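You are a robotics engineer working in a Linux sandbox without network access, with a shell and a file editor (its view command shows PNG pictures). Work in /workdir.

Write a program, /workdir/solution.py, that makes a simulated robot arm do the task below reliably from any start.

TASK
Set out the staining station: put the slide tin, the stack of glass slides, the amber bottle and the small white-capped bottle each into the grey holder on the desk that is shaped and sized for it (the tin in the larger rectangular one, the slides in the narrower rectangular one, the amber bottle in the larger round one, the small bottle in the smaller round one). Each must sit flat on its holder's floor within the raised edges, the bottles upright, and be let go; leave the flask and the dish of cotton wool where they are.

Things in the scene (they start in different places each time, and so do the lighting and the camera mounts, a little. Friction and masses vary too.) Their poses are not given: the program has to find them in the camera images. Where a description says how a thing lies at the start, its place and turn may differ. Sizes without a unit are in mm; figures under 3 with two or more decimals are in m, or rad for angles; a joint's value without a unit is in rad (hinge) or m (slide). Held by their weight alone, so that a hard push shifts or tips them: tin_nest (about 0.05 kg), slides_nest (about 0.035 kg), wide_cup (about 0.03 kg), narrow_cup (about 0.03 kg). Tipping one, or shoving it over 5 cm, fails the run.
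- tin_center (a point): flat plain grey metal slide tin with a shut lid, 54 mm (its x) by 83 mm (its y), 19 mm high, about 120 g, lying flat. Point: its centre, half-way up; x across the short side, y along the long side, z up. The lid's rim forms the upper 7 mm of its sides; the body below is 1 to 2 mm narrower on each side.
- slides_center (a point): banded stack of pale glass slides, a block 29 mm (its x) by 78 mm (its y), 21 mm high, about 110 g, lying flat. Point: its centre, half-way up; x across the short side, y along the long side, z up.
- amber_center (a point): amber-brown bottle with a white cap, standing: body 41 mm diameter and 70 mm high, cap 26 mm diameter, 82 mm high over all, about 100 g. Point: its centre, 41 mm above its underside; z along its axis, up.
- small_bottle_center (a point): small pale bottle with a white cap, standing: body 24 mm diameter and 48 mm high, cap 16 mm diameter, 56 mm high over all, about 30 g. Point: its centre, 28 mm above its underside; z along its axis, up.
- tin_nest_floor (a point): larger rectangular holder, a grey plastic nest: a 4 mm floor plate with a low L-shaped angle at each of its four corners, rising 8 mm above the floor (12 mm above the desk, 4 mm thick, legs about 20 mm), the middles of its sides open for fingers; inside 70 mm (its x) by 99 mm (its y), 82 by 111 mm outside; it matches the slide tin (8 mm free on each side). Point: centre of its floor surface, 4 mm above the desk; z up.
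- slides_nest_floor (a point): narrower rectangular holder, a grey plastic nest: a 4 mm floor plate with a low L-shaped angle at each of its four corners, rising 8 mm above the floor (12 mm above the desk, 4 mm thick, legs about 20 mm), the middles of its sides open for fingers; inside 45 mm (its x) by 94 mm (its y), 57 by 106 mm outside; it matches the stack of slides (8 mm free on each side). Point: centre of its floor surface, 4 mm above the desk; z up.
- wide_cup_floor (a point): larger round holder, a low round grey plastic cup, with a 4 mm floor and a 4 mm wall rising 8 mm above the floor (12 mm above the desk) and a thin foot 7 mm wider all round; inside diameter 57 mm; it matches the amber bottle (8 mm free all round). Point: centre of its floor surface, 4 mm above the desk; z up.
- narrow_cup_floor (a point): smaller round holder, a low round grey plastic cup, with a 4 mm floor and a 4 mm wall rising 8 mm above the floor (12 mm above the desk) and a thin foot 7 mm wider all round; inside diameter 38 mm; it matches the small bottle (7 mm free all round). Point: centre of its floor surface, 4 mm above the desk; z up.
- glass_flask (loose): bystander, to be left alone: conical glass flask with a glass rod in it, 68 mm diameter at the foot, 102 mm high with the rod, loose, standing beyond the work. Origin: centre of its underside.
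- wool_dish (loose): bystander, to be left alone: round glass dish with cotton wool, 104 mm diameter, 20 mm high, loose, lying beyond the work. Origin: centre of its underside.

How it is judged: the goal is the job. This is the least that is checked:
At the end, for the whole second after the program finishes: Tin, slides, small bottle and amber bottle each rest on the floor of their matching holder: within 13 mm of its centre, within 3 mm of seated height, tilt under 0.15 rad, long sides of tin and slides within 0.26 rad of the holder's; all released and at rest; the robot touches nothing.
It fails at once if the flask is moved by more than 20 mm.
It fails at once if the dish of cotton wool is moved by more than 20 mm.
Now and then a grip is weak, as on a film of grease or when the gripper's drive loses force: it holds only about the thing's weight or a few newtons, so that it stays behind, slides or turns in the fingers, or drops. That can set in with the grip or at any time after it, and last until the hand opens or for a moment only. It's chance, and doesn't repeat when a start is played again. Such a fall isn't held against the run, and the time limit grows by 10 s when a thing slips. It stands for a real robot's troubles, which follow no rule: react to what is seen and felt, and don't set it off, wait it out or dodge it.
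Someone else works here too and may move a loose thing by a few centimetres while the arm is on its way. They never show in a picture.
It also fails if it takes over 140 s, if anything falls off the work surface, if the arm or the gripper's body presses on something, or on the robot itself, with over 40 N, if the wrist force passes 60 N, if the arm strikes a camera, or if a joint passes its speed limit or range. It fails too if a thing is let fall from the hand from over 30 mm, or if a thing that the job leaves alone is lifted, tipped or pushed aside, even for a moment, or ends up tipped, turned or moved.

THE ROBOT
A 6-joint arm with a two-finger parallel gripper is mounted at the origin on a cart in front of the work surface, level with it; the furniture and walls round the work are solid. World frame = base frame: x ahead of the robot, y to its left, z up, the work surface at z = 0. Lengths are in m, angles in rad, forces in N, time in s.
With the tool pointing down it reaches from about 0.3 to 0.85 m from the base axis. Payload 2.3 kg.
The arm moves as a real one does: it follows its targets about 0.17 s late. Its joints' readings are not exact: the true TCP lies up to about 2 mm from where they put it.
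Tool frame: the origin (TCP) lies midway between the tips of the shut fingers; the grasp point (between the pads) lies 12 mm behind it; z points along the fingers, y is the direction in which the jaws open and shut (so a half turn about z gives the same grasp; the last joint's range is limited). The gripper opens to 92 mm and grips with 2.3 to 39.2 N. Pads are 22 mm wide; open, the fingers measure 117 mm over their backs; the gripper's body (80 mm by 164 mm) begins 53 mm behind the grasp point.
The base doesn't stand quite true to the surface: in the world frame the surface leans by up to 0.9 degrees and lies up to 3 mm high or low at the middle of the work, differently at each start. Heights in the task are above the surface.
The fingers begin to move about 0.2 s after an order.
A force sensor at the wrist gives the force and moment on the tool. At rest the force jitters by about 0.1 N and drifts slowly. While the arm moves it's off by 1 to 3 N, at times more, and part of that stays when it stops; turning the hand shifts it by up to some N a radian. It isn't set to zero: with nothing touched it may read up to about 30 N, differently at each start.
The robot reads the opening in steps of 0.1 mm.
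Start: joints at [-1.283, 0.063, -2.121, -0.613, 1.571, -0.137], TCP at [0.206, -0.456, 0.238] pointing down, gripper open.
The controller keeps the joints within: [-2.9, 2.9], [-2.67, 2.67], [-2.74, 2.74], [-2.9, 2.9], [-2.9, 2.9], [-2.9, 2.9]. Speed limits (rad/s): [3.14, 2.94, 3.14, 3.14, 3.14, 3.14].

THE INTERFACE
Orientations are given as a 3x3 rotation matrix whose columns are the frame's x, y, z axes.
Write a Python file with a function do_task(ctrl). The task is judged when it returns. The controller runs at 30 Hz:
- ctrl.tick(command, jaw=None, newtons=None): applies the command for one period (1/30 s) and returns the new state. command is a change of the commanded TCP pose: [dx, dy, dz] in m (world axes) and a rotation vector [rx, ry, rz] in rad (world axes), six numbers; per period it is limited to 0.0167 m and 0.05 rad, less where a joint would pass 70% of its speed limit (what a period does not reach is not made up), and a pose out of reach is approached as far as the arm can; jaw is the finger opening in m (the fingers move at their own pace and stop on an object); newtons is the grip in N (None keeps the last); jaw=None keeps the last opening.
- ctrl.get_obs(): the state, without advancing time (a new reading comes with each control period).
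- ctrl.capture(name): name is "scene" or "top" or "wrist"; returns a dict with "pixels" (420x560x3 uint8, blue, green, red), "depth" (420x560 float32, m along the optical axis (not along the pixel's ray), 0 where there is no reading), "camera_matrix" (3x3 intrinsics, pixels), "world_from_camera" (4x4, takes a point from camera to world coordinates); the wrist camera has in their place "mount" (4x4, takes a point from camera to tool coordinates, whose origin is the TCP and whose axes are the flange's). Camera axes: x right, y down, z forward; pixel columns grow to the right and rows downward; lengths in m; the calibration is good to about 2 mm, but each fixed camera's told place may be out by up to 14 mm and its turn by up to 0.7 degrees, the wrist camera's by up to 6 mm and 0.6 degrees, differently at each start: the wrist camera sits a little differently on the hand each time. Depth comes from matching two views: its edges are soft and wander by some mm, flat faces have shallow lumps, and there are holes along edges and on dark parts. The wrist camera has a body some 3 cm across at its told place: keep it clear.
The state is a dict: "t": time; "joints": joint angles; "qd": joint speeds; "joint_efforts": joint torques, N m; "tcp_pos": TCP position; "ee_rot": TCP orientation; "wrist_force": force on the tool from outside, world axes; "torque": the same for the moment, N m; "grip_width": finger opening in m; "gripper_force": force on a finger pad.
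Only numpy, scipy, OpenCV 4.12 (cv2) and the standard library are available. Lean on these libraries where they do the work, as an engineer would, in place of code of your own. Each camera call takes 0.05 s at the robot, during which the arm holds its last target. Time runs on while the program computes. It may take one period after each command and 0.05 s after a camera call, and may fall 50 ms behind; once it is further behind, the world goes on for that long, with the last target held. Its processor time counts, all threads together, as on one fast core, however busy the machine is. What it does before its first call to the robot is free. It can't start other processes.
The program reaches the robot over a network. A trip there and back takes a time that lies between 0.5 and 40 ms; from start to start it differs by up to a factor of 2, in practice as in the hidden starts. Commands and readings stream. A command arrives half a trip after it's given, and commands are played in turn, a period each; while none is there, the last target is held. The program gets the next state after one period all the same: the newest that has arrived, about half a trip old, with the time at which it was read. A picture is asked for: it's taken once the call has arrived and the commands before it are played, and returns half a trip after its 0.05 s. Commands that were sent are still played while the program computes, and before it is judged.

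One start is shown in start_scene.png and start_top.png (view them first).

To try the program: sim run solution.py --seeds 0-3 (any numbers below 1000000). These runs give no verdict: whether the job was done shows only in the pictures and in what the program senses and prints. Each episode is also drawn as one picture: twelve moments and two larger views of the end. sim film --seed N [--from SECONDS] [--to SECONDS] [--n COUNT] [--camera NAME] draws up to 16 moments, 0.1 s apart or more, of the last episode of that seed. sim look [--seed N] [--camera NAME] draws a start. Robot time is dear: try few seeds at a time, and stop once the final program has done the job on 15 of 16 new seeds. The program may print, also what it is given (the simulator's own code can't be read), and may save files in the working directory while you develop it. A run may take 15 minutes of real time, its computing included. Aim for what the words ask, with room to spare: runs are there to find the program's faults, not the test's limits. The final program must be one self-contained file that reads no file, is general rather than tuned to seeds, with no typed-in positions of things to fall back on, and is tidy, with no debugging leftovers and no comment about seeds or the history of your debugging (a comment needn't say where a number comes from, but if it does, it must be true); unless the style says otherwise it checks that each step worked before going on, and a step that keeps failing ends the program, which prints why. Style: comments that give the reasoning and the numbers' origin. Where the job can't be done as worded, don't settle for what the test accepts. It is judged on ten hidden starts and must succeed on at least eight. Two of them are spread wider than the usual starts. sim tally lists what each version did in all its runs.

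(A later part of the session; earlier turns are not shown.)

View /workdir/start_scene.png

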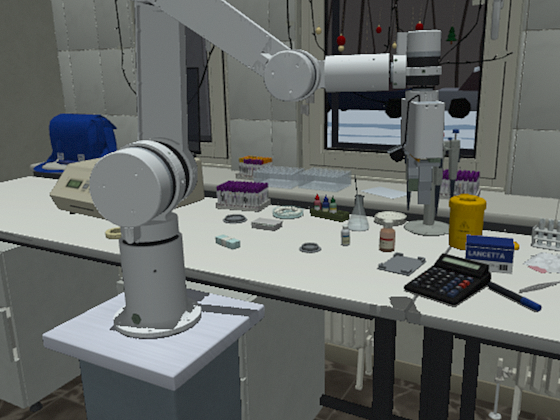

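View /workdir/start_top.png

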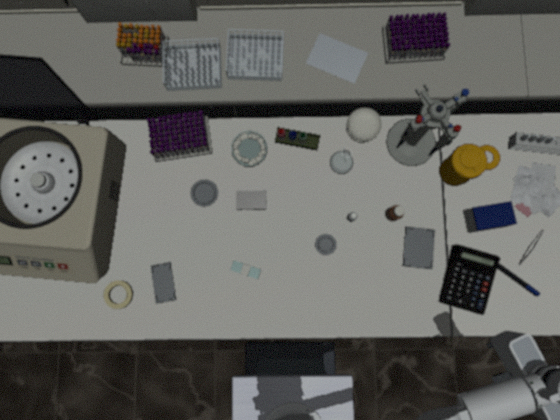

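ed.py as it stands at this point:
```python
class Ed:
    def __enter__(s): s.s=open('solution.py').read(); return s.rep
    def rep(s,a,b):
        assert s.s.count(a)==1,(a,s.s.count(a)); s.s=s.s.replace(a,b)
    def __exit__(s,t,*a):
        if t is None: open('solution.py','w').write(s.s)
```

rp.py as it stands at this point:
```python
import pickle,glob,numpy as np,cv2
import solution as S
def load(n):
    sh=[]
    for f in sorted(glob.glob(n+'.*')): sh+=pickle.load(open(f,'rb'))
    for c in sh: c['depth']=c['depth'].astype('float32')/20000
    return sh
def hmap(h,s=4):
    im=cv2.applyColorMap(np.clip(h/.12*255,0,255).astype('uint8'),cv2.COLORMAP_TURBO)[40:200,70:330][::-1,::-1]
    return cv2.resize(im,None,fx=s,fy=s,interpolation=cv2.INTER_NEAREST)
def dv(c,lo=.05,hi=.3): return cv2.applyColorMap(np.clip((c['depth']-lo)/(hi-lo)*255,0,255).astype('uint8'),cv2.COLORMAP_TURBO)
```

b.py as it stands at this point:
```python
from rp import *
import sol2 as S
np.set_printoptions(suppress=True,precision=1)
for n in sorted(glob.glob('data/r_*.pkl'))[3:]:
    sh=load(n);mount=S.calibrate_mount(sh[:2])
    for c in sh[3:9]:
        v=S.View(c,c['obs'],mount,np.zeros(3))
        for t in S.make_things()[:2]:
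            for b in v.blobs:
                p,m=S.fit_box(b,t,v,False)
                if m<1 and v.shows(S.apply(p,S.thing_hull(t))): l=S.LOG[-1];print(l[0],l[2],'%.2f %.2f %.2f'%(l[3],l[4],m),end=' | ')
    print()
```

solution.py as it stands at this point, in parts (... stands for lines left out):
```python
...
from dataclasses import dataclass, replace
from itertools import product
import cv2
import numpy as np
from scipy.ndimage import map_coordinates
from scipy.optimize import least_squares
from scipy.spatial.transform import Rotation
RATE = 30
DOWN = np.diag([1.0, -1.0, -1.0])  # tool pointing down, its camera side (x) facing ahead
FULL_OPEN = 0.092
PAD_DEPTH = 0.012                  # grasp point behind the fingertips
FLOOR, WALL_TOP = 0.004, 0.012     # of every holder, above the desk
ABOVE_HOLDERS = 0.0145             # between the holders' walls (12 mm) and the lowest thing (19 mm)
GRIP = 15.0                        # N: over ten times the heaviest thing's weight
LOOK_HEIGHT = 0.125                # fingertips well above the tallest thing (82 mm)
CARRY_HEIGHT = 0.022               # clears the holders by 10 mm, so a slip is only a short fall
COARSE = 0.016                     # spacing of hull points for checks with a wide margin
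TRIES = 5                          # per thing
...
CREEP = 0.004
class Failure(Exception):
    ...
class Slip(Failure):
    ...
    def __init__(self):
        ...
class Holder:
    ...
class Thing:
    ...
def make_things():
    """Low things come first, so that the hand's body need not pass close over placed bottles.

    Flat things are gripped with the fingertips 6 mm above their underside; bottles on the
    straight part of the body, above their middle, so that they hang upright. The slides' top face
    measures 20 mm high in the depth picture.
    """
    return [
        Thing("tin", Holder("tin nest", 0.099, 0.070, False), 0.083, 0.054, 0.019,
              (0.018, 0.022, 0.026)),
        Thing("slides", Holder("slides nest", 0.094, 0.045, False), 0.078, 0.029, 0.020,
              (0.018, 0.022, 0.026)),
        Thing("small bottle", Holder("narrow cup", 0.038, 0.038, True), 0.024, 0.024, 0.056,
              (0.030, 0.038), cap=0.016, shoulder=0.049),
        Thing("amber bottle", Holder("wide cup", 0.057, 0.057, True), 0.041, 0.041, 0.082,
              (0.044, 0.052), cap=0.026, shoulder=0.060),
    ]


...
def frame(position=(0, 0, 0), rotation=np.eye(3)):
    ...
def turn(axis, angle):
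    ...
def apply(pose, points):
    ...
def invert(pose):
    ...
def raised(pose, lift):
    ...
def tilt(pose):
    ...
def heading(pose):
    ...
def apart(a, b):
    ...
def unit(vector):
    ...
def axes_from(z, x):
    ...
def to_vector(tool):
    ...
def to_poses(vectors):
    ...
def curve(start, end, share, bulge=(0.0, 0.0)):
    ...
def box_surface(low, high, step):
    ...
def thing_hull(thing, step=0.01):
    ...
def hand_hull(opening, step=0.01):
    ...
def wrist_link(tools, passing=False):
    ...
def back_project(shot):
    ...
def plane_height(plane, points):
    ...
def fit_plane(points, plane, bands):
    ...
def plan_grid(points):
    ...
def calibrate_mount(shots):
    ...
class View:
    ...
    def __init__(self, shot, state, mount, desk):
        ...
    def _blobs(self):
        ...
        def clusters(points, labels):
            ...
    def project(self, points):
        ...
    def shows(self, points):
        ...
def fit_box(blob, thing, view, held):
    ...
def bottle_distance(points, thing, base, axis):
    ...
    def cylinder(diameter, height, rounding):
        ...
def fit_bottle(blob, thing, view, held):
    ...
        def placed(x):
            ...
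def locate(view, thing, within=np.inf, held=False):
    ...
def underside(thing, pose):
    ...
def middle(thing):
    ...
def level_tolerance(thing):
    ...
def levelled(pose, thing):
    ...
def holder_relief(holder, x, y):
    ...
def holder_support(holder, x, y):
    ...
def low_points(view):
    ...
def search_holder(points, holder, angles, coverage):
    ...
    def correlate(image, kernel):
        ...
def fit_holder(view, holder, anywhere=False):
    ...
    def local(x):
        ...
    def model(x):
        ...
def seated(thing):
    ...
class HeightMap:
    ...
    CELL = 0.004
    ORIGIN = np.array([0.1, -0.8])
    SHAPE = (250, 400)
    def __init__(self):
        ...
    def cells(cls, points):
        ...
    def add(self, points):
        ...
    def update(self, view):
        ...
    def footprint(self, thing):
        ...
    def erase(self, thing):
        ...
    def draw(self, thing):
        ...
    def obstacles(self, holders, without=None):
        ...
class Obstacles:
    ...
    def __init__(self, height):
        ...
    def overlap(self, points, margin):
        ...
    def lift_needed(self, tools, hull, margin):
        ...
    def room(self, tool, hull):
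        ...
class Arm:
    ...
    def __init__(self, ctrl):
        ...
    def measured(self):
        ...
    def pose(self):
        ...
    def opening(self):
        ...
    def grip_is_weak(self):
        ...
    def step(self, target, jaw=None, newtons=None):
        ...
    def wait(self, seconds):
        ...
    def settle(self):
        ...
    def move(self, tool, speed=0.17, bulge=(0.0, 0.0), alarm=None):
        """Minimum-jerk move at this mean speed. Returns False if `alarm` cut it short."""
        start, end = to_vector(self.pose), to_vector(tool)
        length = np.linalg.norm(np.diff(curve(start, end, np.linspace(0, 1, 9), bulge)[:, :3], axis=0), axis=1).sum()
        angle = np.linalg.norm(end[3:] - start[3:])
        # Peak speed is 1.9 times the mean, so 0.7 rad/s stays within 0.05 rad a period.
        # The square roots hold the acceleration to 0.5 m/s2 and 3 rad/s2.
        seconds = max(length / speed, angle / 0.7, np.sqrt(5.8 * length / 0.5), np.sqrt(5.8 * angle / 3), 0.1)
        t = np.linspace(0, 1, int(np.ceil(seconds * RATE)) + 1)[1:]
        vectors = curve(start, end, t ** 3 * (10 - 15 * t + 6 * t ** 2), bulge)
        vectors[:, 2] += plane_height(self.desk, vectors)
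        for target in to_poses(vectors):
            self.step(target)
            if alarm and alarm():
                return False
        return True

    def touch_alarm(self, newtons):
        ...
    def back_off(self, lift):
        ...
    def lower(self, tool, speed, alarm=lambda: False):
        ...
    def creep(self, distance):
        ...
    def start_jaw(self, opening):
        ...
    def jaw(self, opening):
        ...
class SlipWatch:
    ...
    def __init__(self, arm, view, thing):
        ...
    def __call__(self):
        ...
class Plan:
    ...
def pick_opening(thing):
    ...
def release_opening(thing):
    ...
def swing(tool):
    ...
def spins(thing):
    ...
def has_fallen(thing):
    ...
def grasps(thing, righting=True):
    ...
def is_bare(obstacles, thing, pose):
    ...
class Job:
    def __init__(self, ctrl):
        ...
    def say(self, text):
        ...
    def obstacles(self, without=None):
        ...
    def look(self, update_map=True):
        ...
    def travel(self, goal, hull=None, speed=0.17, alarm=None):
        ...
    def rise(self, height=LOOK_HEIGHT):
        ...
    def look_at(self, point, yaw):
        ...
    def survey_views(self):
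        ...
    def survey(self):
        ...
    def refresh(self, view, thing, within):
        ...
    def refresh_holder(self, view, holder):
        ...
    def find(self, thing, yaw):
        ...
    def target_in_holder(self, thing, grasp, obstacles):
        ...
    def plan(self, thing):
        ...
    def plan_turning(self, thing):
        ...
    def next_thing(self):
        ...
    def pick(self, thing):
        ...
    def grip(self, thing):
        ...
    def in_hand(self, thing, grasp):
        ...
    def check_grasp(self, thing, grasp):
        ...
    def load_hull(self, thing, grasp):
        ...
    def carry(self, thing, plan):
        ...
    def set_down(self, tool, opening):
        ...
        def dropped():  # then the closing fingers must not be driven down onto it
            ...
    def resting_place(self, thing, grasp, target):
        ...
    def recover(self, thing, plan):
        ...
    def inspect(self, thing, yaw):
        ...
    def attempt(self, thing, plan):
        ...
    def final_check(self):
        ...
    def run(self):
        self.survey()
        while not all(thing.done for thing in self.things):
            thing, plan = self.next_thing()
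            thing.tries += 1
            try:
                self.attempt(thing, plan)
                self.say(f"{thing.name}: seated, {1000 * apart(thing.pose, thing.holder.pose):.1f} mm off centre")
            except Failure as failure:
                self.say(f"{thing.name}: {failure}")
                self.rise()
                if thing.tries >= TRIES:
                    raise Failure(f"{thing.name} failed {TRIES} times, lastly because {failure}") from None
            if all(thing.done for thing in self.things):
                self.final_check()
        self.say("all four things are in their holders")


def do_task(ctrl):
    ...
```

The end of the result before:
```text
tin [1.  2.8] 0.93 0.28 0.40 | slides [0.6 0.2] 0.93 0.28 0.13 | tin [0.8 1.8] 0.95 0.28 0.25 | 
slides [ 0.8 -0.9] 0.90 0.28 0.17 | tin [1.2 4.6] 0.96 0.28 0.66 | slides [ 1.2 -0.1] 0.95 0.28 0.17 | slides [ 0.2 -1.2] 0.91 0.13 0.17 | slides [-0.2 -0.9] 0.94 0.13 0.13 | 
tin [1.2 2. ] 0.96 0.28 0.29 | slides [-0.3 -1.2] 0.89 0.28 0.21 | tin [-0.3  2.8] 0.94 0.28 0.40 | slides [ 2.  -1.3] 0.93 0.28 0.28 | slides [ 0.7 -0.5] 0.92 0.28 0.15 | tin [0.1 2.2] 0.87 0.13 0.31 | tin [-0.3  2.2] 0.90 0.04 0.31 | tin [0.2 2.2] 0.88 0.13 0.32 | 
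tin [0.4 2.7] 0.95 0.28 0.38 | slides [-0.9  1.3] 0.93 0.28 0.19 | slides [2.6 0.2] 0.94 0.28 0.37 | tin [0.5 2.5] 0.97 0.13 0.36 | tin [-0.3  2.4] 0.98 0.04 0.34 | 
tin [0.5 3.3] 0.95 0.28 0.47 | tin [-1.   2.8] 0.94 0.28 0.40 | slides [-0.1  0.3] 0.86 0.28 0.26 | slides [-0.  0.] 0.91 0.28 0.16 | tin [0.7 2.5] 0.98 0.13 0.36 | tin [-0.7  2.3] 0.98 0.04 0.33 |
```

```bash
cd /workdir; python3 - <<'E'
from ed import Ed
with Ed() as rep:
    rep("0.083, 0.054, 0.019,","0.083, 0.053, 0.019,")
    rep("measures 20 mm high in the depth picture.","measures 20 mm high in the depth picture, and the tin 53 mm wide between the fingers.")
E
cat solution.py devtail.py > dev.py; sim run dev.py --seeds 13 > o1.txt;  cat solution.py devtail.py inj1.py > dev.py; sim run dev.py --seeds 9-10 >> o1.txt; cut -c1-150 o1.txt | grep -v -e 'holder True' -e 'creep True'
```

```text
seed 13: ran (100.38 s, 1.97 s of it while the program computed)
  peaks (forces smoothed over 0.04 s; joint_speed as a share of its limit): {'wrist_N': 4.76, 'joint_speed': 0.47}; upsets: ['tin was moved 32 mm at 1
  printed:
     11.8 s     see tin True [ 601.5 -279.8    0.4] d=[-17.1 -25.1   0. ] tilt=0.00
     14.4 s     see tin True [ 601.3 -279.9    0.4] d=[-0.3 -0.1  0. ] tilt=0.00
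     16.2 s     picked tin room=0.016 pick=[ 0.6  -0.28  0.01  1.05  0.    0.  ] place=[ 0.59  0.29  0.01 -0.15  0.    0.  ]
     17.1 s     hand [-0.4 -0.1  0.6] w=52.7 base=[ 601.4 -279.7   21.7] tilt=0.001
     26.2 s     hand [-0.1 -0.1 -0. ] w=52.7 base=[589.5 293.6  24.3] tilt=0.019
     30.9 s     see tin True [587.3 291.1   4.4] d=[-0.3 -1.1  0.4] tilt=0.00
     30.9 s  tin: seated, 0.7 mm off centre
     33.1 s     see slides True [644.7 102.7   0.2] d=[-0.2  2.4  0.1] tilt=0.00
     34.6 s     see slides True [644.8 103.4   0.3] d=[0.2 0.7 0.1] tilt=0.00
     36.4 s     picked slides room=0.016 pick=[ 0.64  0.1   0.01 -0.01  0.    0.  ] place=[ 0.42 -0.14  0.01 -0.31  0.    0.  ]
     37.3 s     hand [-0.9 -0.1  0.3] w=28.5 base=[645.8 103.3  21.8] tilt=0.003
     38.7 s     recover from w=28.5 g=15.0 tcp=[621.  77.  34.]
     43.0 s     recovered base=[621.7  76.8  -0. ] tilt=0.000
     43.0 s  slides: it slipped in the hand
     45.5 s     see slides True [621.7  75.8   0.2] d=[-0.  -1.   0.2] tilt=0.00
     47.1 s     see slides True [621.7  76.4   0.2] d=[0.  0.5 0.1] tilt=0.00
     48.9 s     picked slides room=0.016 pick=[ 0.62  0.08  0.01 -0.03  0.    0.  ] place=[ 0.42 -0.14  0.01 -0.31  0.    0.  ]
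     49.8 s     hand [-1.1  0.1  0.2] w=28.5 base=[622.8  76.   21.8] tilt=0.003
     53.8 s     hand [-0.  -0.1 -0. ] w=28.5 base=[ 423.7 -139.7   23.3] tilt=0.003
     58.5 s     see slides True [ 422.4 -140.1    4.2] d=[-1.3 -0.4  0.2] tilt=0.00
     58.5 s  slides: seated, 1.1 mm off centre
     60.7 s     see small bottle True [ 544.4 -313.9    0.1] d=[0.1 1.4 0.3] tilt=0.00
     62.1 s     see small bottle True [ 544.7 -314.     0. ] d=[ 0.3 -0.1 -0.1] tilt=0.00
     64.3 s     picked small bottle room=0.016 pick=[ 0.54 -0.31  0.02 -0.53  0.    0.  ] place=[ 0.49  0.38  0.02 -1.05  0.    0.  ]
     65.2 s     hand [-0.1  0.2 -0.1] w=22.9 base=[ 545.5 -314.8   22.2] tilt=0.046
     76.5 s     hand [ 0.1 -0.3 -0. ] w=22.9 base=[494.  375.8  19.6] tilt=0.043
     82.2 s     see small bottle True [492.2 376.5   4. ] d=[ 0.4 -0.6  0. ] tilt=0.00
     82.2 s  small bottle: seated, 0.5 mm off centre
     84.6 s     see amber bottle True [449.7 102.2  -0.1] d=[0.3 0.1 0. ] tilt=0.00
     86.1 s     see amber bottle True [449.8 102.6  -0.1] d=[0.1 0.4 0. ] tilt=0.00
     88.5 s     picked amber bottle room=0.016 pick=[ 0.45  0.1   0.03 -0.    0.    0.  ] place=[0.52 0.02 0.04 0.   0.   0.  ]
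     89.5 s     hand [-0.3 -0.3 -0.2] w=40.2 base=[451.1 103.2  21.8] tilt=0.039
     91.5 s     hand [0.1 0.  0. ] w=40.2 base=[520.6  22.8  22.8] tilt=0.040
     96.5 s     see amber bottle True [517.9  20.4   3.9] d=[ 0.2 -1.1 -0.1] tilt=0.00
     96.5 s  amber bottle: seated, 0.6 mm off centre
     98.9 s  all four things are in their holders
    data/r_179922417343.pkl
seed 13 drawn, picture: /workdir/pics/film_24_13.png
1 run
seed 9: ran (68.93 s, 1.78 s of it while the program computed)
  peaks (forces smoothed over 0.04 s; joint_speed as a share of its limit): {'wrist_N': 5.82, 'joint_speed': 0.67}; upsets: ['tin was moved 22 mm at 1
  printed:
     10.9 s     see small bottle True [466.1 -74.6  -0.1] d=[ 0.2  1.9 -0.4] tilt=0.00
     12.6 s     see small bottle True [466.5 -74.4   0.1] d=[0.4 0.2 0.1] tilt=0.00
     14.9 s     picked small bottle room=0.016 pick=[ 0.47 -0.07  0.02  0.36  0.    0.  ] place=[0.48 0.12 0.02 0.   0.   0.  ]
     20.7 s  TOPPLED small bottle towards 3.67
     22.4 s     see small bottle True [456.4 -84.8  11.7] d=[11.5  2.1 -0.4] tilt=1.57
     24.6 s     see small bottle True [456.1 -84.7  11.7] d=[-0.3  0.1 -0. ] tilt=1.57
     26.4 s     picked small bottle room=0.016 pick=[ 0.44 -0.09  0.01  0.46 -0.62  0.  ] place=[0.48 0.12 0.03 0.   0.95 0.  ]
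     27.4 s     hand [1.1 0.1 0.3] w=22.6 base=[456.1 -84.7  33.6] tilt=1.561
     31.9 s     hand [-0.  -0.1 -0.1] w=22.6 base=[478.7 102.5  20.5] tilt=0.123
     37.6 s     see small bottle True [478.  118.8   4. ] d=[-0.7  0.5 -0. ] tilt=0.00
     37.6 s  small bottle: seated, 1.3 mm off centre
     39.4 s     see amber bottle True [487.7 288.5  -0.1] d=[-0.3  1.1  0.1] tilt=0.00
     40.8 s     see amber bottle True [487.5 288.5  -0.1] d=[-0.2 -0.   0. ] tilt=0.00
     43.4 s     picked amber bottle room=0.016 pick=[0.49 0.29 0.03 0.53 0.   0.  ] place=[0.64 0.06 0.04 0.   0.   0.  ]
     48.8 s  TOPPLED amber bottle towards 4.71
     51.0 s     see amber bottle True [488.9 251.9  20.9] d=[  1.3 -11.6   0.5] tilt=1.56
     54.3 s     see amber bottle True [488.4 252.6  21.2] d=[-0.5  0.7  0.3] tilt=1.55
     56.4 s     picked amber bottle room=0.016 pick=[ 0.49  0.21  0.01 -1.49  0.39  0.  ] place=[ 0.64  0.04  0.04 -1.57 -1.2   0.  ]
     57.4 s     hand [-1.7 -0.2  0.5] w=40.2 base=[488.8 253.1  41.3] tilt=1.559
     61.7 s     hand [ 0.1  0.2 -0.3] w=40.2 base=[639.7  54.3  22.3] tilt=0.020
     61.7 s     holder False [0. 0.] 0.000
     67.3 s     see amber bottle True [641.5  53.    4. ] d=[ 1.8 -2.  -0. ] tilt=0.00
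     67.3 s  amber bottle: seated, 4.1 mm off centre
     67.3 s  all four things are in their holders
    data/r_179922426618.pkl
seed 10: ran (96.48 s, 2.11 s of it while the program computed)
  peaks (forces smoothed over 0.04 s; joint_speed as a share of its limit): {'wrist_N': 3.06, 'joint_speed': 0.66}
  printed:
     11.5 s     see small bottle True [ 531.6 -267.1    0.1] d=[ 1.8 -2.  -0.1] tilt=0.00
     13.0 s     see small bottle True [ 532.1 -267.3    0. ] d=[ 0.4 -0.2 -0.1] tilt=0.00
     15.2 s     picked small bottle room=0.016 pick=[ 0.53 -0.27  0.02 -0.46  0.    0.  ] place=[ 0.68 -0.23  0.02  0.    0.    0.  ]
     20.0 s  TOPPLED small bottle towards 2.62
     21.4 s     see small bottle True [ 519.  -261.8   12.2] d=[ 8.6 -7.   0.1] tilt=1.55
     23.5 s     see small bottle True [ 519.9 -262.3   12.2] d=[ 0.9 -0.6 -0. ] tilt=1.55
     25.5 s     picked small bottle room=0.004 pick=[ 0.49 -0.25  0.01 -0.49 -0.49  0.  ] place=[ 0.68 -0.22  0.04 -2.09  1.1   0.  ]
     26.4 s     hand [ 1.2 -0.1  0. ] w=22.2 base=[ 519.9 -262.5   34.5] tilt=1.558
     35.4 s     hand [-0.1 -0.   0.1] w=22.2 base=[ 680.  -225.    22.7] tilt=0.020
     35.4 s     holder False [0. 0.] 0.000
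     44.0 s     see small bottle True [ 681.8 -225.2    3.9] d=[ 2.2 -0.2 -0.1] tilt=0.00
     44.0 s  small bottle: seated, 1.6 mm off centre
     48.3 s     see amber bottle True [605.  322.   -0.2] d=[ 0.9 -0.8 -0.1] tilt=0.00
     49.7 s     see amber bottle True [604.9 322.1  -0.2] d=[-0.1  0.2  0. ] tilt=0.00
     52.3 s     picked amber bottle room=0.016 pick=[0.6  0.32 0.03 0.49 0.   0.  ] place=[ 0.49  0.38  0.04 -1.05  0.    0.  ]
     58.1 s  TOPPLED amber bottle towards 5.76
     60.2 s     see amber bottle True [649.9 326.9  21. ] d=[23.3 17.2  0.7] tilt=1.56
     62.3 s     see amber bottle True [651.1 327.9  21. ] d=[ 1.2  1.  -0. ] tilt=1.55
     64.6 s     picked amber bottle room=0.0 pick=[ 0.68  0.31  0.01 -0.59 -0.33  0.  ] place=[ 0.55  0.25  0.01 -1.14 -0.35  0.  ]
     65.5 s     hand [-0.9  0.  -0.2] w=40.3 base=[651.1 327.5  43.7] tilt=1.554
     68.6 s     hand [-0.  -0.2  0.2] w=40.3 base=[532.6 287.   38.9] tilt=1.563
     72.6 s  amber bottle: it had to be laid down again before it can be stood up
     77.8 s     see amber bottle True [532.5 286.   21.1] d=[-0.5 -1.3  0.6] tilt=1.55
     79.6 s     see amber bottle False [532.5 286.   21.1] d=[0. 0. 0.] tilt=1.55
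     81.7 s     picked amber bottle room=0.016 pick=[ 0.55  0.25  0.01  1.99 -0.79  0.  ] place=[ 0.48  0.38  0.04 -0.52  0.8  -0.  ]
     82.6 s     hand [1.3 0.2 0.5] w=40.2 base=[532.4 286.4  43.5] tilt=1.556
     89.5 s     hand [-0.1 -0.3 -0.1] w=40.2 base=[492.4 378.5  22. ] tilt=0.008
     94.9 s     see amber bottle True [492.8 374.9   3.8] d=[-0.2 -2.  -0.2] tilt=0.00
     94.9 s  amber bottle: seated, 2.2 mm off centre
     94.9 s  all four things are in their holders
    data/r_179922428990.pkl
seed 9 drawn, picture: /workdir/pics/film_26_9.png
seed 10 drawn, picture: /workdir/pics/film_26_10.png
2 run
```

```bash
cd /workdir; cat > b.py <<'E'
from rp import *
sh=[c for c in load('data/r_179922417343.pkl') if 37.1<c['obs']['t']<39.6]
ims=[]
for c in sh:
    d=c['depth']-sh[0]['depth'];print(c['obs']['t'],np.median(d[190:280,280:305]));ims.append(cv2.applyColorMap(np.clip(d/.01*128+128,0,255).astype('uint8'),cv2.COLORMAP_JET)[130:350,190:400])
cv2.imwrite('f.png',cv2.resize(np.hstack([dv(sh[0],.1,.2)[130:350,190:400]]+ims[1:]),None,fx=1.5,fy=1.5))
E
python3 b.py
```

View /workdir/f.png

```text
37.3667 0.0
37.7667 -9.998679e-05
38.1167 4.9993396e-05
38.4667 0.0
38.8083 0.006350003
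39.25 0.0063499957
```

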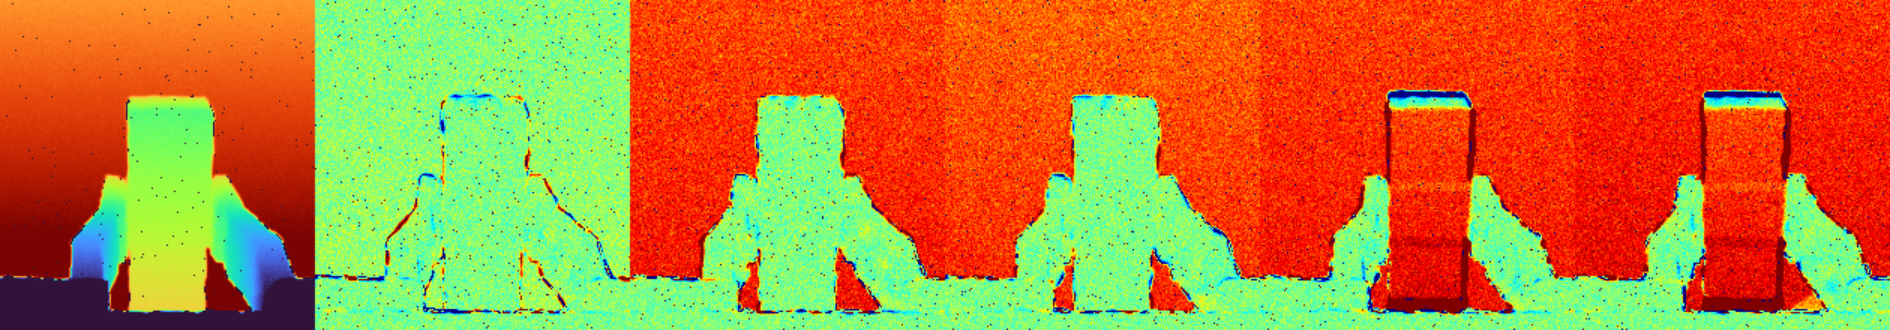

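```bash
cd /workdir; python3 - <<'E'
from ed import Ed
with Ed() as rep:
    rep("angle = np.linalg.norm(end[3:] - start[3:])","angle = np.linalg.norm((end[3:] - start[3:]) * (1, 1.8, 1.8))  # leaning swings the whole arm")
    rep('''            if all(thing.done for thing in self.things):
                self.final_check()''','''            # Each thing has been checked in its holder, so the last look is dropped if time is short.
            if all(thing.done for thing in self.things) and self.arm.state["t"] < TIME_LIMIT - 20:
                self.final_check()''')
    rep("TRIES = 5 ","TIME_LIMIT = 140.0\nTRIES = 5 ")
E
python3 -m pyflakes solution.py; awk 'length>120' solution.py; sed -n '/^class Arm/,$p' solution.py
```

```text
class Arm:
    """Smooth tool motion in desk coordinates."""

    def __init__(self, ctrl):
        self.ctrl = ctrl
        self.state = ctrl.get_obs()
        self.target = self.measured()  # world coordinates
        self.desk = np.zeros(3)        # plane from the latest picture

    def measured(self):
        return frame(self.state["tcp_pos"], self.state["ee_rot"])

    @property
    def pose(self):
        return raised(self.target, -plane_height(self.desk, self.target[:3, 3]))

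    @property
    def opening(self):
        return self.state["grip_width"]

    @property
    def grip_is_weak(self):
        return self.state["gripper_force"] < GRIP / 2

    def step(self, target, jaw=None, newtons=None):
        spin = cv2.Rodrigues(target[:3, :3] @ self.target[:3, :3].T)[0].ravel()
        self.state = self.ctrl.tick(np.r_[target[:3, 3] - self.target[:3, 3], spin], jaw, newtons)
        self.target = target

    def wait(self, seconds):
        for _ in range(round(seconds * RATE)):
            self.step(self.target)

    def settle(self):
        """Wait out the lag; if the arm has stopped short of its target, take it from there."""
        self.wait(0.3)
        for _ in range(RATE):
            before = self.state["tcp_pos"]
            self.wait(2 / RATE)
            if np.linalg.norm(self.state["tcp_pos"] - before) < 0.0002 and abs(self.state["qd"]).max() < 0.02:
                break
        error = invert(self.target) @ self.measured()
        if np.linalg.norm(error[:3, 3]) > 0.004 or np.linalg.norm(cv2.Rodrigues(error[:3, :3])[0]) > 0.02:
            self.target = self.measured()

    def move(self, tool, speed=0.17, bulge=(0.0, 0.0), alarm=None):
        """Minimum-jerk move at this mean speed. Returns False if `alarm` cut it short."""
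        start, end = to_vector(self.pose), to_vector(tool)
        length = np.linalg.norm(np.diff(curve(start, end, np.linspace(0, 1, 9), bulge)[:, :3], axis=0), axis=1).sum()
        angle = np.linalg.norm((end[3:] - start[3:]) * (1, 1.8, 1.8))  # leaning swings the whole arm
        # Peak speed is 1.9 times the mean, so 0.7 rad/s stays within 0.05 rad a period.
        # The square roots hold the acceleration to 0.5 m/s2 and 3 rad/s2.
        seconds = max(length / speed, angle / 0.7, np.sqrt(5.8 * length / 0.5), np.sqrt(5.8 * angle / 3), 0.1)
        t = np.linspace(0, 1, int(np.ceil(seconds * RATE)) + 1)[1:]
        vectors = curve(start, end, t ** 3 * (10 - 15 * t + 6 * t ** 2), bulge)
        vectors[:, 2] += plane_height(self.desk, vectors)
        for target in to_poses(vectors):
            self.step(target)
            if alarm and alarm():
                return False
        return True

    def touch_alarm(self, newtons):
        """An alarm for being pushed up. The sensor's zero drifts, so it is taken here and now."""
        zero = self.state["wrist_force"][2]
        return lambda: self.state["wrist_force"][2] - zero > newtons

    def back_off(self, lift):
        """Pull the target, which runs ahead of the arm, back to just above where the arm is."""
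        gap = self.state["tcp_pos"][2] + lift - self.target[2, 3]
        for _ in range(2):
            self.step(raised(self.target, np.clip(gap / 2, 0, 0.016)))

    def lower(self, tool, speed, alarm=lambda: False):
        """Go down to a pose that should be free; on a touch or alarm, back off and return False."""
        touched = self.touch_alarm(5.0)  # above the sensor's 3 N error in motion
        if self.move(tool, speed, alarm=lambda: touched() or alarm()):
            for _ in range(round(0.3 * RATE)):
                self.step(self.target)
                if touched() or alarm():
                    break
            else:
                return True
        self.back_off(0.002)
        self.wait(0.3)
        return False

    def creep(self, distance):
        """Feel the way down by at most this distance; returns whether something was touched."""
        touched = self.touch_alarm(1.5)
        for _ in range(round(distance / CREEP * RATE)):
            self.step(raised(self.target, -CREEP / RATE))
            if touched():
                self.back_off(0.0)
                return True
        return False

    def start_jaw(self, opening):
        self.step(self.target, jaw=opening, newtons=GRIP)

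    def jaw(self, opening):
        """Move the fingers and wait until they have stopped."""
        self.start_jaw(opening)
        self.wait(0.3)
        for _ in range(20):
            before = self.opening
            self.wait(0.1)
            if abs(self.opening - before) < 0.00025:
                break


class SlipWatch:
    """Alarm for a carried thing leaving its place in the hand, by feel and by sight.

    The force sensor cannot tell: in motion its error exceeds the things' weight.
    """

    def __init__(self, arm, view, thing):
        self.arm, self.opening, self.ticks, self.weak = arm, arm.opening, 0, 0
        half = np.array([thing.length, thing.width, thing.height]) / 2
        local = apply(invert(thing.pose), view.points) - (0, 0, half[2])
        points = view.points[(abs(local) < half + 0.002).all(1)]
        pixels, _, inside = view.project(points[::len(points) // 500 + 1])
        self.pixels = pixels[inside, 1], pixels[inside, 0]
        self.depth = view.depth[self.pixels]

    def __call__(self):
        self.ticks += 1
        self.weak = self.weak + 1 if self.arm.grip_is_weak else 0
        if self.opening - self.arm.opening > 0.002 or self.weak >= 3:
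            return True
        if self.ticks % 8:  # each picture holds the arm's target for 0.05 s, so not too often
            return False
        depth = self.arm.ctrl.capture("wrist")["depth"][self.pixels]
        return np.mean(abs(depth - self.depth)[depth > 0] > 0.004) > 0.3


# ---------------------------------------------------------------- the job

@dataclass
class Plan:
    pick: np.ndarray    # tool pose
    grasp: np.ndarray   # tool pose in the thing's frame
    target: np.ndarray  # where the thing is to stand
    room: float
    final: bool = True  # False: the target is only a better place to take it from


def pick_opening(thing):
    return thing.width + 0.020


def release_opening(thing):
    return thing.width + 0.014


def swing(tool):
    """How far the hand is turned from facing away from the base."""
    return abs(to_vector(tool)[3] - np.arctan2(tool[1, 3], tool[0, 3]))


def spins(thing):
    """Turns about its own z axis that leave the thing as it was."""
    count = 12 if thing.cap else 2
    return [frame(rotation=turn("z", 2 * np.pi * i / count)) for i in range(count)]


def has_fallen(thing):
    return bool(thing.cap) and tilt(thing.pose) > 0.6


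def grasps(thing, righting=True):
    """Ways to hold the thing across its width, best first: (cost, its pose, tool in its frame)."""
    fallen = has_fallen(thing)
    if fallen:
        # A fallen bottle is stood up by sharing the quarter turn between pick and set-down.
        poses = [thing.pose, thing.pose @ frame(rotation=turn("z", np.pi))]
        angles = (0.65, 0.8, 0.95, 1.1, 1.2, 1.3) if righting else np.pi / 2 + np.array([0, -0.35, 0.35])
        pitches = [sign * angle for angle in angles for sign in (1, -1)]
        heights, ideal = (0.4 * thing.height, *thing.grip_heights), 0.8 if righting else np.pi / 2
    else:
        # Leaning the hand a little swings its wide body away from a tall neighbour.
        poses = [thing.pose @ spin for spin in spins(thing)]
        pitches, heights, ideal = (0.0, 0.3, -0.3), thing.grip_heights, 0.0
    options = []
    shifts = (0.0,) if thing.cap else (0.0, 0.014, -0.014)  # still within the nests' open sides
    for pose, pitch, height, shift in product(poses, pitches, heights, shifts):
        grasp = frame((shift, 0, height), turn("y", pitch) @ DOWN) @ frame((0, 0, PAD_DEPTH))
        tool = pose @ grasp
        if tool[2, 2] > -0.55 or swing(tool) > 2.2:
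            continue
        if fallen:  # hold it above its axis if need be, to keep the pads' corners 4 mm off the desk
            corner = tool[2, 3] - 0.011 * abs(tool[2, 0])
            grasp = frame((np.sign(pose[2, 0]) * max(0, 0.004 - corner), 0, 0)) @ grasp
        cost = 0.3 * swing(tool) + 3 * abs(abs(pitch) - ideal)
        cost += 100 * abs(height - thing.grip_heights[0]) + 70 * abs(shift)
        options.append((cost, pose, grasp))
    return sorted(options, key=lambda option: option[0])


def is_bare(obstacles, thing, pose):
    """Whether the desk is free for the thing at this pose, and for 16 mm round it."""
    points = apply(pose, thing_hull(thing))
    return obstacles.overlap(points * (1, 1, 0), 0.016) < 0.006


class Job:
    def __init__(self, ctrl):
        self.ctrl = ctrl
        self.arm = Arm(ctrl)
        self.things = make_things()
        self.map = HeightMap()
        self.mount = calibrate_mount([ctrl.capture("wrist") for _ in range(2)])
        # The top camera may be 30 mm out, so it only supplies the scenery that is too tall or
        # too far off for the wrist survey. The hand itself waits short of x = 0.33.
        shot = ctrl.capture("top")
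        depth, points = back_project(shot)
        points = apply(shot["world_from_camera"], points[depth > 0])
        lowest = np.where(np.hypot(points[:, 0], points[:, 1]) > 0.8, 0.03, 0.11)
        self.map.add(points[(points[:, 2] > lowest) & (points[:, 0] > 0.33)])

    def say(self, text):
        print(f"{self.arm.state['t']:5.1f} s  {text}")

    def obstacles(self, without=None):
        return self.map.obstacles([t.holder for t in self.things if t.holder.pose is not None], without)

    def look(self, update_map=True):
        self.arm.settle()
        shot = self.ctrl.capture("wrist")
        view = View(shot, self.ctrl.get_obs(), self.mount, self.arm.desk)
        self.arm.desk = view.desk
        if update_map:
            self.map.update(view)
        return view

    # ---- getting about

    def travel(self, goal, hull=None, speed=0.17, alarm=None):
        """Go to a tool pose by the lowest, shortest arc that clears everything on the way."""
        if hull is None:
            hull = hand_hull(FULL_OPEN, COARSE)
        obstacles = self.obstacles()
        start, end = to_vector(self.arm.pose), to_vector(goal)
        across = np.array([start[1] - end[1], end[0] - start[0]])
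        across /= max(np.linalg.norm(across), 1e-6)
        shares = np.linspace(0, 1, 16 + int(np.linalg.norm(end[:2] - start[:2]) / 0.025))
        # Things may be moved by a few centimetres meanwhile, so a wide berth is worth a detour.
        margins = ((0.048, 0.0), (0.032, 0.06), (0.020, 0.18))
        best = (np.inf, 0.0, 0.0)
        for bow, (margin, penalty) in product((0, 0.04, -0.04, 0.08, -0.08, 0.13, -0.13), margins):
            if abs(bow) + penalty < best[0]:
                tools = to_poses(curve(start, end, shares, bow * across))
                lift = max(0.0, obstacles.lift_needed(tools, hull, margin) + 0.008)
                best = min(best, (4 * lift + abs(bow) + penalty, lift, bow))
        cost, lift, bow = best
        if not np.isfinite(cost):
            raise Failure("no way there within the arm's reach")
        if lift < 0.002:
            return self.arm.move(goal, speed, bow * across, alarm)
        return (self.arm.move(raised(self.arm.pose, lift), speed, alarm=alarm)
                and self.arm.move(raised(goal, lift), speed, bow * across, alarm)
                and self.arm.move(goal, speed, alarm=alarm))

    def rise(self, height=LOOK_HEIGHT):
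        """Straight up, out from between the things."""
        if self.arm.pose[2, 3] < height:
            self.arm.move(raised(self.arm.pose, height - self.arm.pose[2, 3]))

    def look_at(self, point, yaw):
        """Picture of a place from 50 mm behind it, where the fingers do not hide it."""
        obstacles, hull = self.obstacles(), hand_hull(FULL_OPEN, COARSE)
        for lift, back in product((0, 0.06, 0.12, 0.18), (0.05, 0.025, 0.075, 0)):
            tool = frame((*point[:2], LOOK_HEIGHT + lift), turn("z", yaw) @ DOWN) @ frame((-back, 0, 0))
            if obstacles.lift_needed(tool[None], hull, 0.02) < -0.008:
                self.travel(tool)
                return self.look()
        raise Failure("no free place to look from")

    # ---- finding

    def survey_views(self):
        """Pictures from 0.28 m up, each covering about 0.45 by 0.7 m, that tile the arm's reach.

        The first three cover it once; the others are for what was cut off or hidden in those.
        """
        self.rise()
        self.arm.start_jaw(0.0)  # shut fingers hide the least
        side = 1 if self.arm.pose[1, 3] > 0 else -1
        for x, y in ((0.47, 0.19), (0.64, 0), (0.47, -0.19), (0.57, -0.24), (0.44, 0), (0.57, 0.24)):
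            self.travel(frame((x, side * y, 0.28), DOWN))
            yield self.look()

    def survey(self):
        misfits = {thing: 1.0 for thing in self.things}
        for count, view in enumerate(self.survey_views(), 1):
            for thing in self.things:
                pose, misfit = locate(view, thing)
                if misfit < misfits[thing]:
                    thing.pose, misfits[thing] = levelled(pose, thing), misfit
                holder = thing.holder
                if holder.misfit > 0.5:
                    pose, misfit = fit_holder(view, holder, anywhere=True)
                    # The narrow nest half fits into the wide one, which is searched for first.
                    wide = self.things[0].holder
                    if misfit < min(1.0, holder.misfit) and not (
                            holder is not wide and wide.pose is not None and apart(pose, wide.pose) < 0.05):
                        holder.pose, holder.misfit = pose, misfit
            missing = [item.name for thing in self.things for item in (thing, thing.holder) if item.pose is None]
            if not missing and count >= 3:
                return
        raise Failure("could not find: " + ", ".join(missing))

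    def refresh(self, view, thing, within):
        """Update the thing's pose from this picture; returns whether it was seen."""
        pose, _ = locate(view, thing, within)
        if pose is not None:
            thing.pose = levelled(pose, thing)
        return pose is not None

    def refresh_holder(self, view, holder):
        pose, misfit = fit_holder(view, holder)
        if misfit < 1:
            holder.pose = pose
        return misfit < 1

    def find(self, thing, yaw):
        """Close picture of the thing, searching the desk if it is no longer where it was."""
        view = self.look_at(middle(thing), yaw)
        if self.refresh(view, thing, 0.15):
            return view
        self.say(f"{thing.name}: not where it was, searching")
        for view in self.survey_views():
            if self.refresh(view, thing, np.inf):
                x, y, _ = middle(thing)
                view = self.look_at((x, y), np.arctan2(y, x))
                if self.refresh(view, thing, 0.1):
                    return view
        raise Failure("it is nowhere to be seen in a pose that can be gripped")

    # ---- planning

    def target_in_holder(self, thing, grasp, obstacles):
        """The turn of the thing in its holder that leaves the hand most room: (room, pose)."""
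        hull = hand_hull(release_opening(thing))
        targets = [thing.holder.pose @ spin for spin in spins(thing)]
        best = (0.0, None)
        for target in sorted(targets, key=lambda target: swing(target @ grasp)):
            if swing(target @ grasp) < 2.2 and best[0] < 0.016:
                room = obstacles.room(target @ grasp, hull)
                if room > best[0]:
                    best = (room, target)
        return best

    def plan(self, thing):
        """The best grasp with room for the hand at both ends, or None."""
        obstacles, hull = self.obstacles(without=thing), hand_hull(pick_opening(thing))
        if obstacles.overlap(apply(thing.holder.pose, thing_hull(thing)), 0.004) > WALL_TOP:
            return None  # another thing lies in its holder
        best, best_cost = None, np.inf
        for cost, pose, grasp in grasps(thing):
            if cost >= best_cost:
                break
            room = obstacles.room(pose @ grasp, hull)
            if room:
                room_there, target = self.target_in_holder(thing, grasp, obstacles)
                room = min(room, room_there)
                cost += {0.016: 0, 0.008: 0.6, 0.004: 2, 0: np.inf}[room]
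                if cost < best_cost:
                    best, best_cost = Plan(pose @ grasp, grasp, target, room), cost
        return best

    def plan_turning(self, thing):
        """For a fallen bottle that cannot be stood up where it is: lay it down elsewhere, across
        the line to the base, where the hand can lean freely."""
        obstacles, hull = self.obstacles(without=thing), hand_hull(pick_opening(thing))
        spots = sorted(product(np.arange(0.45, 0.61, 0.05), np.arange(-0.25, 0.26, 0.05)),
                       key=lambda spot: np.linalg.norm(spot - middle(thing)[:2]))
        for _, pose, grasp in grasps(thing, righting=False):
            if not obstacles.room(pose @ grasp, hull):
                continue
            for (x, y), side in product(spots, (1, -1)):
                lying = turn("z", np.arctan2(y, x) + side * np.pi / 2) @ turn("y", np.pi / 2)
                rolled = turn("z", np.pi * (pose[2, 0] > 0))
                target = frame((x, y, thing.width / 2), lying @ rolled) @ frame((0, 0, -thing.height / 2))
                if (is_bare(obstacles, thing, target) and obstacles.room(target @ grasp, hull)
                        and self.plan(replace(thing, pose=target))):
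                    return Plan(pose @ grasp, grasp, target, 0.0, final=False)
        return None

    def next_thing(self):
        """The first thing with ample room, as moving it may free the others; else the roomiest."""
        options = []
        for thing in sorted(self.things, key=lambda thing: thing.tries >= 2):  # trouble goes last
            if not thing.done:
                plan = self.plan(thing)
                if plan and plan.room >= 0.008 and (tilt(plan.grasp) < 0.1 or has_fallen(thing)):
                    return thing, plan
                options.append((thing, plan))
        return max(options, key=lambda option: (option[1].room if option[1] else 0, -option[0].tries))

    # ---- handling

    def pick(self, thing):
        """Hover, look again in case the thing was moved, go down and grip. Returns the plan."""
        self.arm.start_jaw(pick_opening(thing))
        for _ in range(4):
            plan = self.plan(thing)
            if plan is None and has_fallen(thing):
                plan = self.plan_turning(thing)
            if plan is None:
                raise Failure("no room for the hand round it or its holder")
            before = thing.pose @ frame((0, 0, thing.height / 2))
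            top = apply(thing.pose, thing_hull(thing))[:, 2].max()
            self.travel(raised(plan.pick, top + 0.022 - plan.pick[2, 3]), hand_hull(pick_opening(thing), COARSE))
            # A leaning hand hides part of the thing; then, and if this view has failed twice
            # already, the look from higher up just before has to do.
            if not self.refresh(self.look(), thing, 0.08) and tilt(plan.pick) < 0.2 and thing.tries < 3:
                raise Failure("it was not to be seen from just above")
            if np.linalg.norm(middle(thing) - before[:3, 3]) < 0.005:
                # Keep to the planned grasp, shifted to where the thing has just been measured.
                picks = [thing.pose @ spin @ plan.grasp for spin in spins(thing)]
                pick = max(picks, key=lambda pick: np.trace(pick[:3, :3].T @ plan.pick[:3, :3]))
                if np.trace(pick[:3, :3].T @ plan.pick[:3, :3]) > 1 + 2 * np.cos(0.3):
                    plan.pick = pick
                    break
        else:
            raise Failure("it keeps moving")
        self.arm.move(raised(plan.pick, self.arm.pose[2, 3] - plan.pick[2, 3]))
        if not self.arm.lower(plan.pick, 0.05):
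            raise Failure("the fingers met something on the way down")
        self.grip(thing)
        self.map.erase(thing)
        return plan

    def grip(self, thing):
        """Close on the thing, once more if the grip feels weak."""
        for _ in range(2):
            self.arm.jaw(0.0)
            width, force = self.arm.opening, self.arm.state["gripper_force"]
            fits = abs(width - thing.width) < 0.005
            if fits and not self.arm.grip_is_weak:
                return
            self.arm.jaw(pick_opening(thing))
            if not fits:
                break
        raise Failure(f"the fingers closed to {1000 * width:.0f} mm with {force:.0f} N")

    def in_hand(self, thing, grasp):
        """Look at the held thing: the picture and the grasp as it really is (None if not seen)."""
        view = self.look(update_map=False)
        thing.pose = view.tool @ invert(grasp)
        pose, _ = locate(view, thing, 0.06, held=True)
        if pose is None or self.arm.opening < 0.008:
            return view, None
        if thing.cap:  # its turn about its own axis means nothing: keep the grasp's
            pose = frame(pose[:3, 3], axes_from(pose[:3, 2], thing.pose[:3, 0]))
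        thing.pose = pose
        return view, invert(pose) @ view.tool

    def check_grasp(self, thing, grasp):
        """Raise unless the thing still sits in the hand as gripped; returns picture and grasp."""
        view, seen = self.in_hand(thing, grasp)
        if seen is None or self.arm.grip_is_weak:
            raise Slip
        turned = (seen @ invert(grasp))[2, 2] < np.cos(level_tolerance(thing))
        if turned or np.linalg.norm(seen[:3, 3] - grasp[:3, 3]) > 0.005:
            raise Slip
        return view, frame(seen[:3, 3], grasp[:3, :3])

    def load_hull(self, thing, grasp):
        return np.vstack([hand_hull(thing.width, COARSE), apply(invert(grasp), thing_hull(thing, COARSE))])

    def carry(self, thing, plan):
        """Lift the thing and bring it over its target; returns the tool pose that seats it."""
        self.arm.move(raised(self.arm.pose, max(CARRY_HEIGHT - underside(thing, thing.pose), 0.012)), 0.05)
        view, grasp = self.check_grasp(thing, plan.grasp)
        for _ in range(3):
            hover = raised(plan.target @ grasp, CARRY_HEIGHT - FLOOR)
            if not self.travel(hover, self.load_hull(thing, grasp), 0.11, SlipWatch(self.arm, view, thing)):
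                raise Slip
            view, grasp = self.check_grasp(thing, grasp)
            if not plan.final:
                break
            before = thing.holder.pose
            # A leaning hand sees little of the holder; then its last measurement has to do.
            if not self.refresh_holder(view, thing.holder) and tilt(grasp) < 0.1:
                self.say(f"{thing.holder.name}: not made out from above, going by its last place")
            plan.target = thing.holder.pose @ invert(before) @ plan.target
            if apart(before, thing.holder.pose) < 0.008:
                break
        return plan.target @ grasp

    def set_down(self, tool, opening):
        """Lower the held thing until it is felt to stand, and let go."""
        width = self.arm.opening

        def dropped():  # then the closing fingers must not be driven down onto it
            return width - self.arm.opening > 0.003

        self.arm.move(raised(tool, self.arm.pose[2, 3] - tool[2, 3]), 0.05)
        # The height is known to about 1 mm; the last 2.5 mm, and a little beyond, are felt.
        if not dropped():
            self.arm.lower(raised(tool, 0.0025), 0.03, dropped)
        if not dropped():
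            self.arm.creep(0.006)
        self.arm.jaw(opening)

    def resting_place(self, thing, grasp, target):
        """Where to stand a slipping thing: its holder if near, else the nearest bare desk."""
        obstacles, hull = self.obstacles(), hand_hull(pick_opening(thing))
        if apart(thing.pose, target) < 0.04 and obstacles.room(target @ grasp, hull):
            return target
        rest = turn("z", heading(thing.pose)) if tilt(thing.pose) < 0.9 else thing.pose[:3, :3]
        height = -underside(thing, frame(rotation=rest))
        for distance, angle in [(0, 0), *product((0.025, 0.05, 0.08, 0.12), np.arange(8) * np.pi / 4)]:
            xy = thing.pose[:2, 3] + distance * np.array([np.cos(angle), np.sin(angle)])
            spot = frame((*xy, height), rest)
            if is_bare(obstacles, thing, spot) and obstacles.room(spot @ grasp, hull):
                return spot
        return raised(thing.pose, obstacles.overlap(apply(thing.pose, thing_hull(thing)), 0.004))

    def recover(self, thing, plan):
        """A grip that has slipped is not to be trusted: put the thing down, to be gripped anew."""
        _, grasp = self.in_hand(thing, plan.grasp)
        if self.arm.opening > 0.008:
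            if grasp is None:  # felt but not made out: the lowering will stop at a touch
                grasp = plan.grasp
            standing = underside(thing, thing.pose) < FLOOR + 0.002 and tilt(thing.pose) < level_tolerance(thing)
            if not standing:
                spot = self.resting_place(thing, grasp, plan.target)
                self.travel(raised(spot @ grasp, 0.010), self.load_hull(thing, grasp), 0.11)
                self.set_down(spot @ grasp, pick_opening(thing))
                thing.pose = spot
        self.arm.jaw(pick_opening(thing))

    def inspect(self, thing, yaw):
        """Find the thing and note whether it is in its holder."""
        view = self.find(thing, yaw)
        if apart(thing.pose, thing.holder.pose) < 0.06:
            self.refresh_holder(view, thing.holder)
        thing.done = seated(thing)

    def attempt(self, thing, plan):
        x, y, _ = middle(thing)
        self.inspect(thing, to_vector(plan.pick)[3] if plan else np.arctan2(y, x))
        if thing.done:
            return
        plan = self.pick(thing)
        try:
            tool = self.carry(thing, plan)
        except Failure:
            self.recover(thing, plan)
            raise
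        self.set_down(tool, release_opening(thing))
        thing.pose = plan.target
        self.map.draw(thing)
        self.rise(thing.height + 0.035)
        if not plan.final:
            raise Failure("it had to be laid down again before it can be stood up")
        self.inspect(thing, to_vector(tool)[3])
        if not thing.done:
            raise Failure("it does not sit in its holder")

    def final_check(self):
        """A last look over the desk; whatever is not seen in its holder is inspected again."""
        unseen = set(self.things)
        for count, view in enumerate(self.survey_views(), 1):
            for thing in list(unseen):
                pose, _ = locate(view, thing, 0.02)
                if pose is not None and apart(pose, thing.pose) < 0.009 and abs(pose[2, 3] - FLOOR) < 0.003:
                    unseen.remove(thing)
            if not unseen or count == 3:
                break
        for thing in unseen:
            x, y, _ = middle(thing)
            self.inspect(thing, np.arctan2(y, x))

    def run(self):
        self.survey()
        while not all(thing.done for thing in self.things):
            thing, plan = self.next_thing()
            thing.tries += 1
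            try:
                self.attempt(thing, plan)
                self.say(f"{thing.name}: seated, {1000 * apart(thing.pose, thing.holder.pose):.1f} mm off centre")
            except Failure as failure:
                self.say(f"{thing.name}: {failure}")
                self.rise()
                if thing.tries >= TRIES:
                    raise Failure(f"{thing.name} failed {TRIES} times, lastly because {failure}") from None
            # Each thing has been checked in its holder, so the last look is dropped if time is short.
            if all(thing.done for thing in self.things) and self.arm.state["t"] < TIME_LIMIT - 20:
                self.final_check()
        self.say("all four things are in their holders")


def do_task(ctrl):
    try:
        Job(ctrl).run()
    except Failure as failure:
        print(f"Stopped: {failure}")
```

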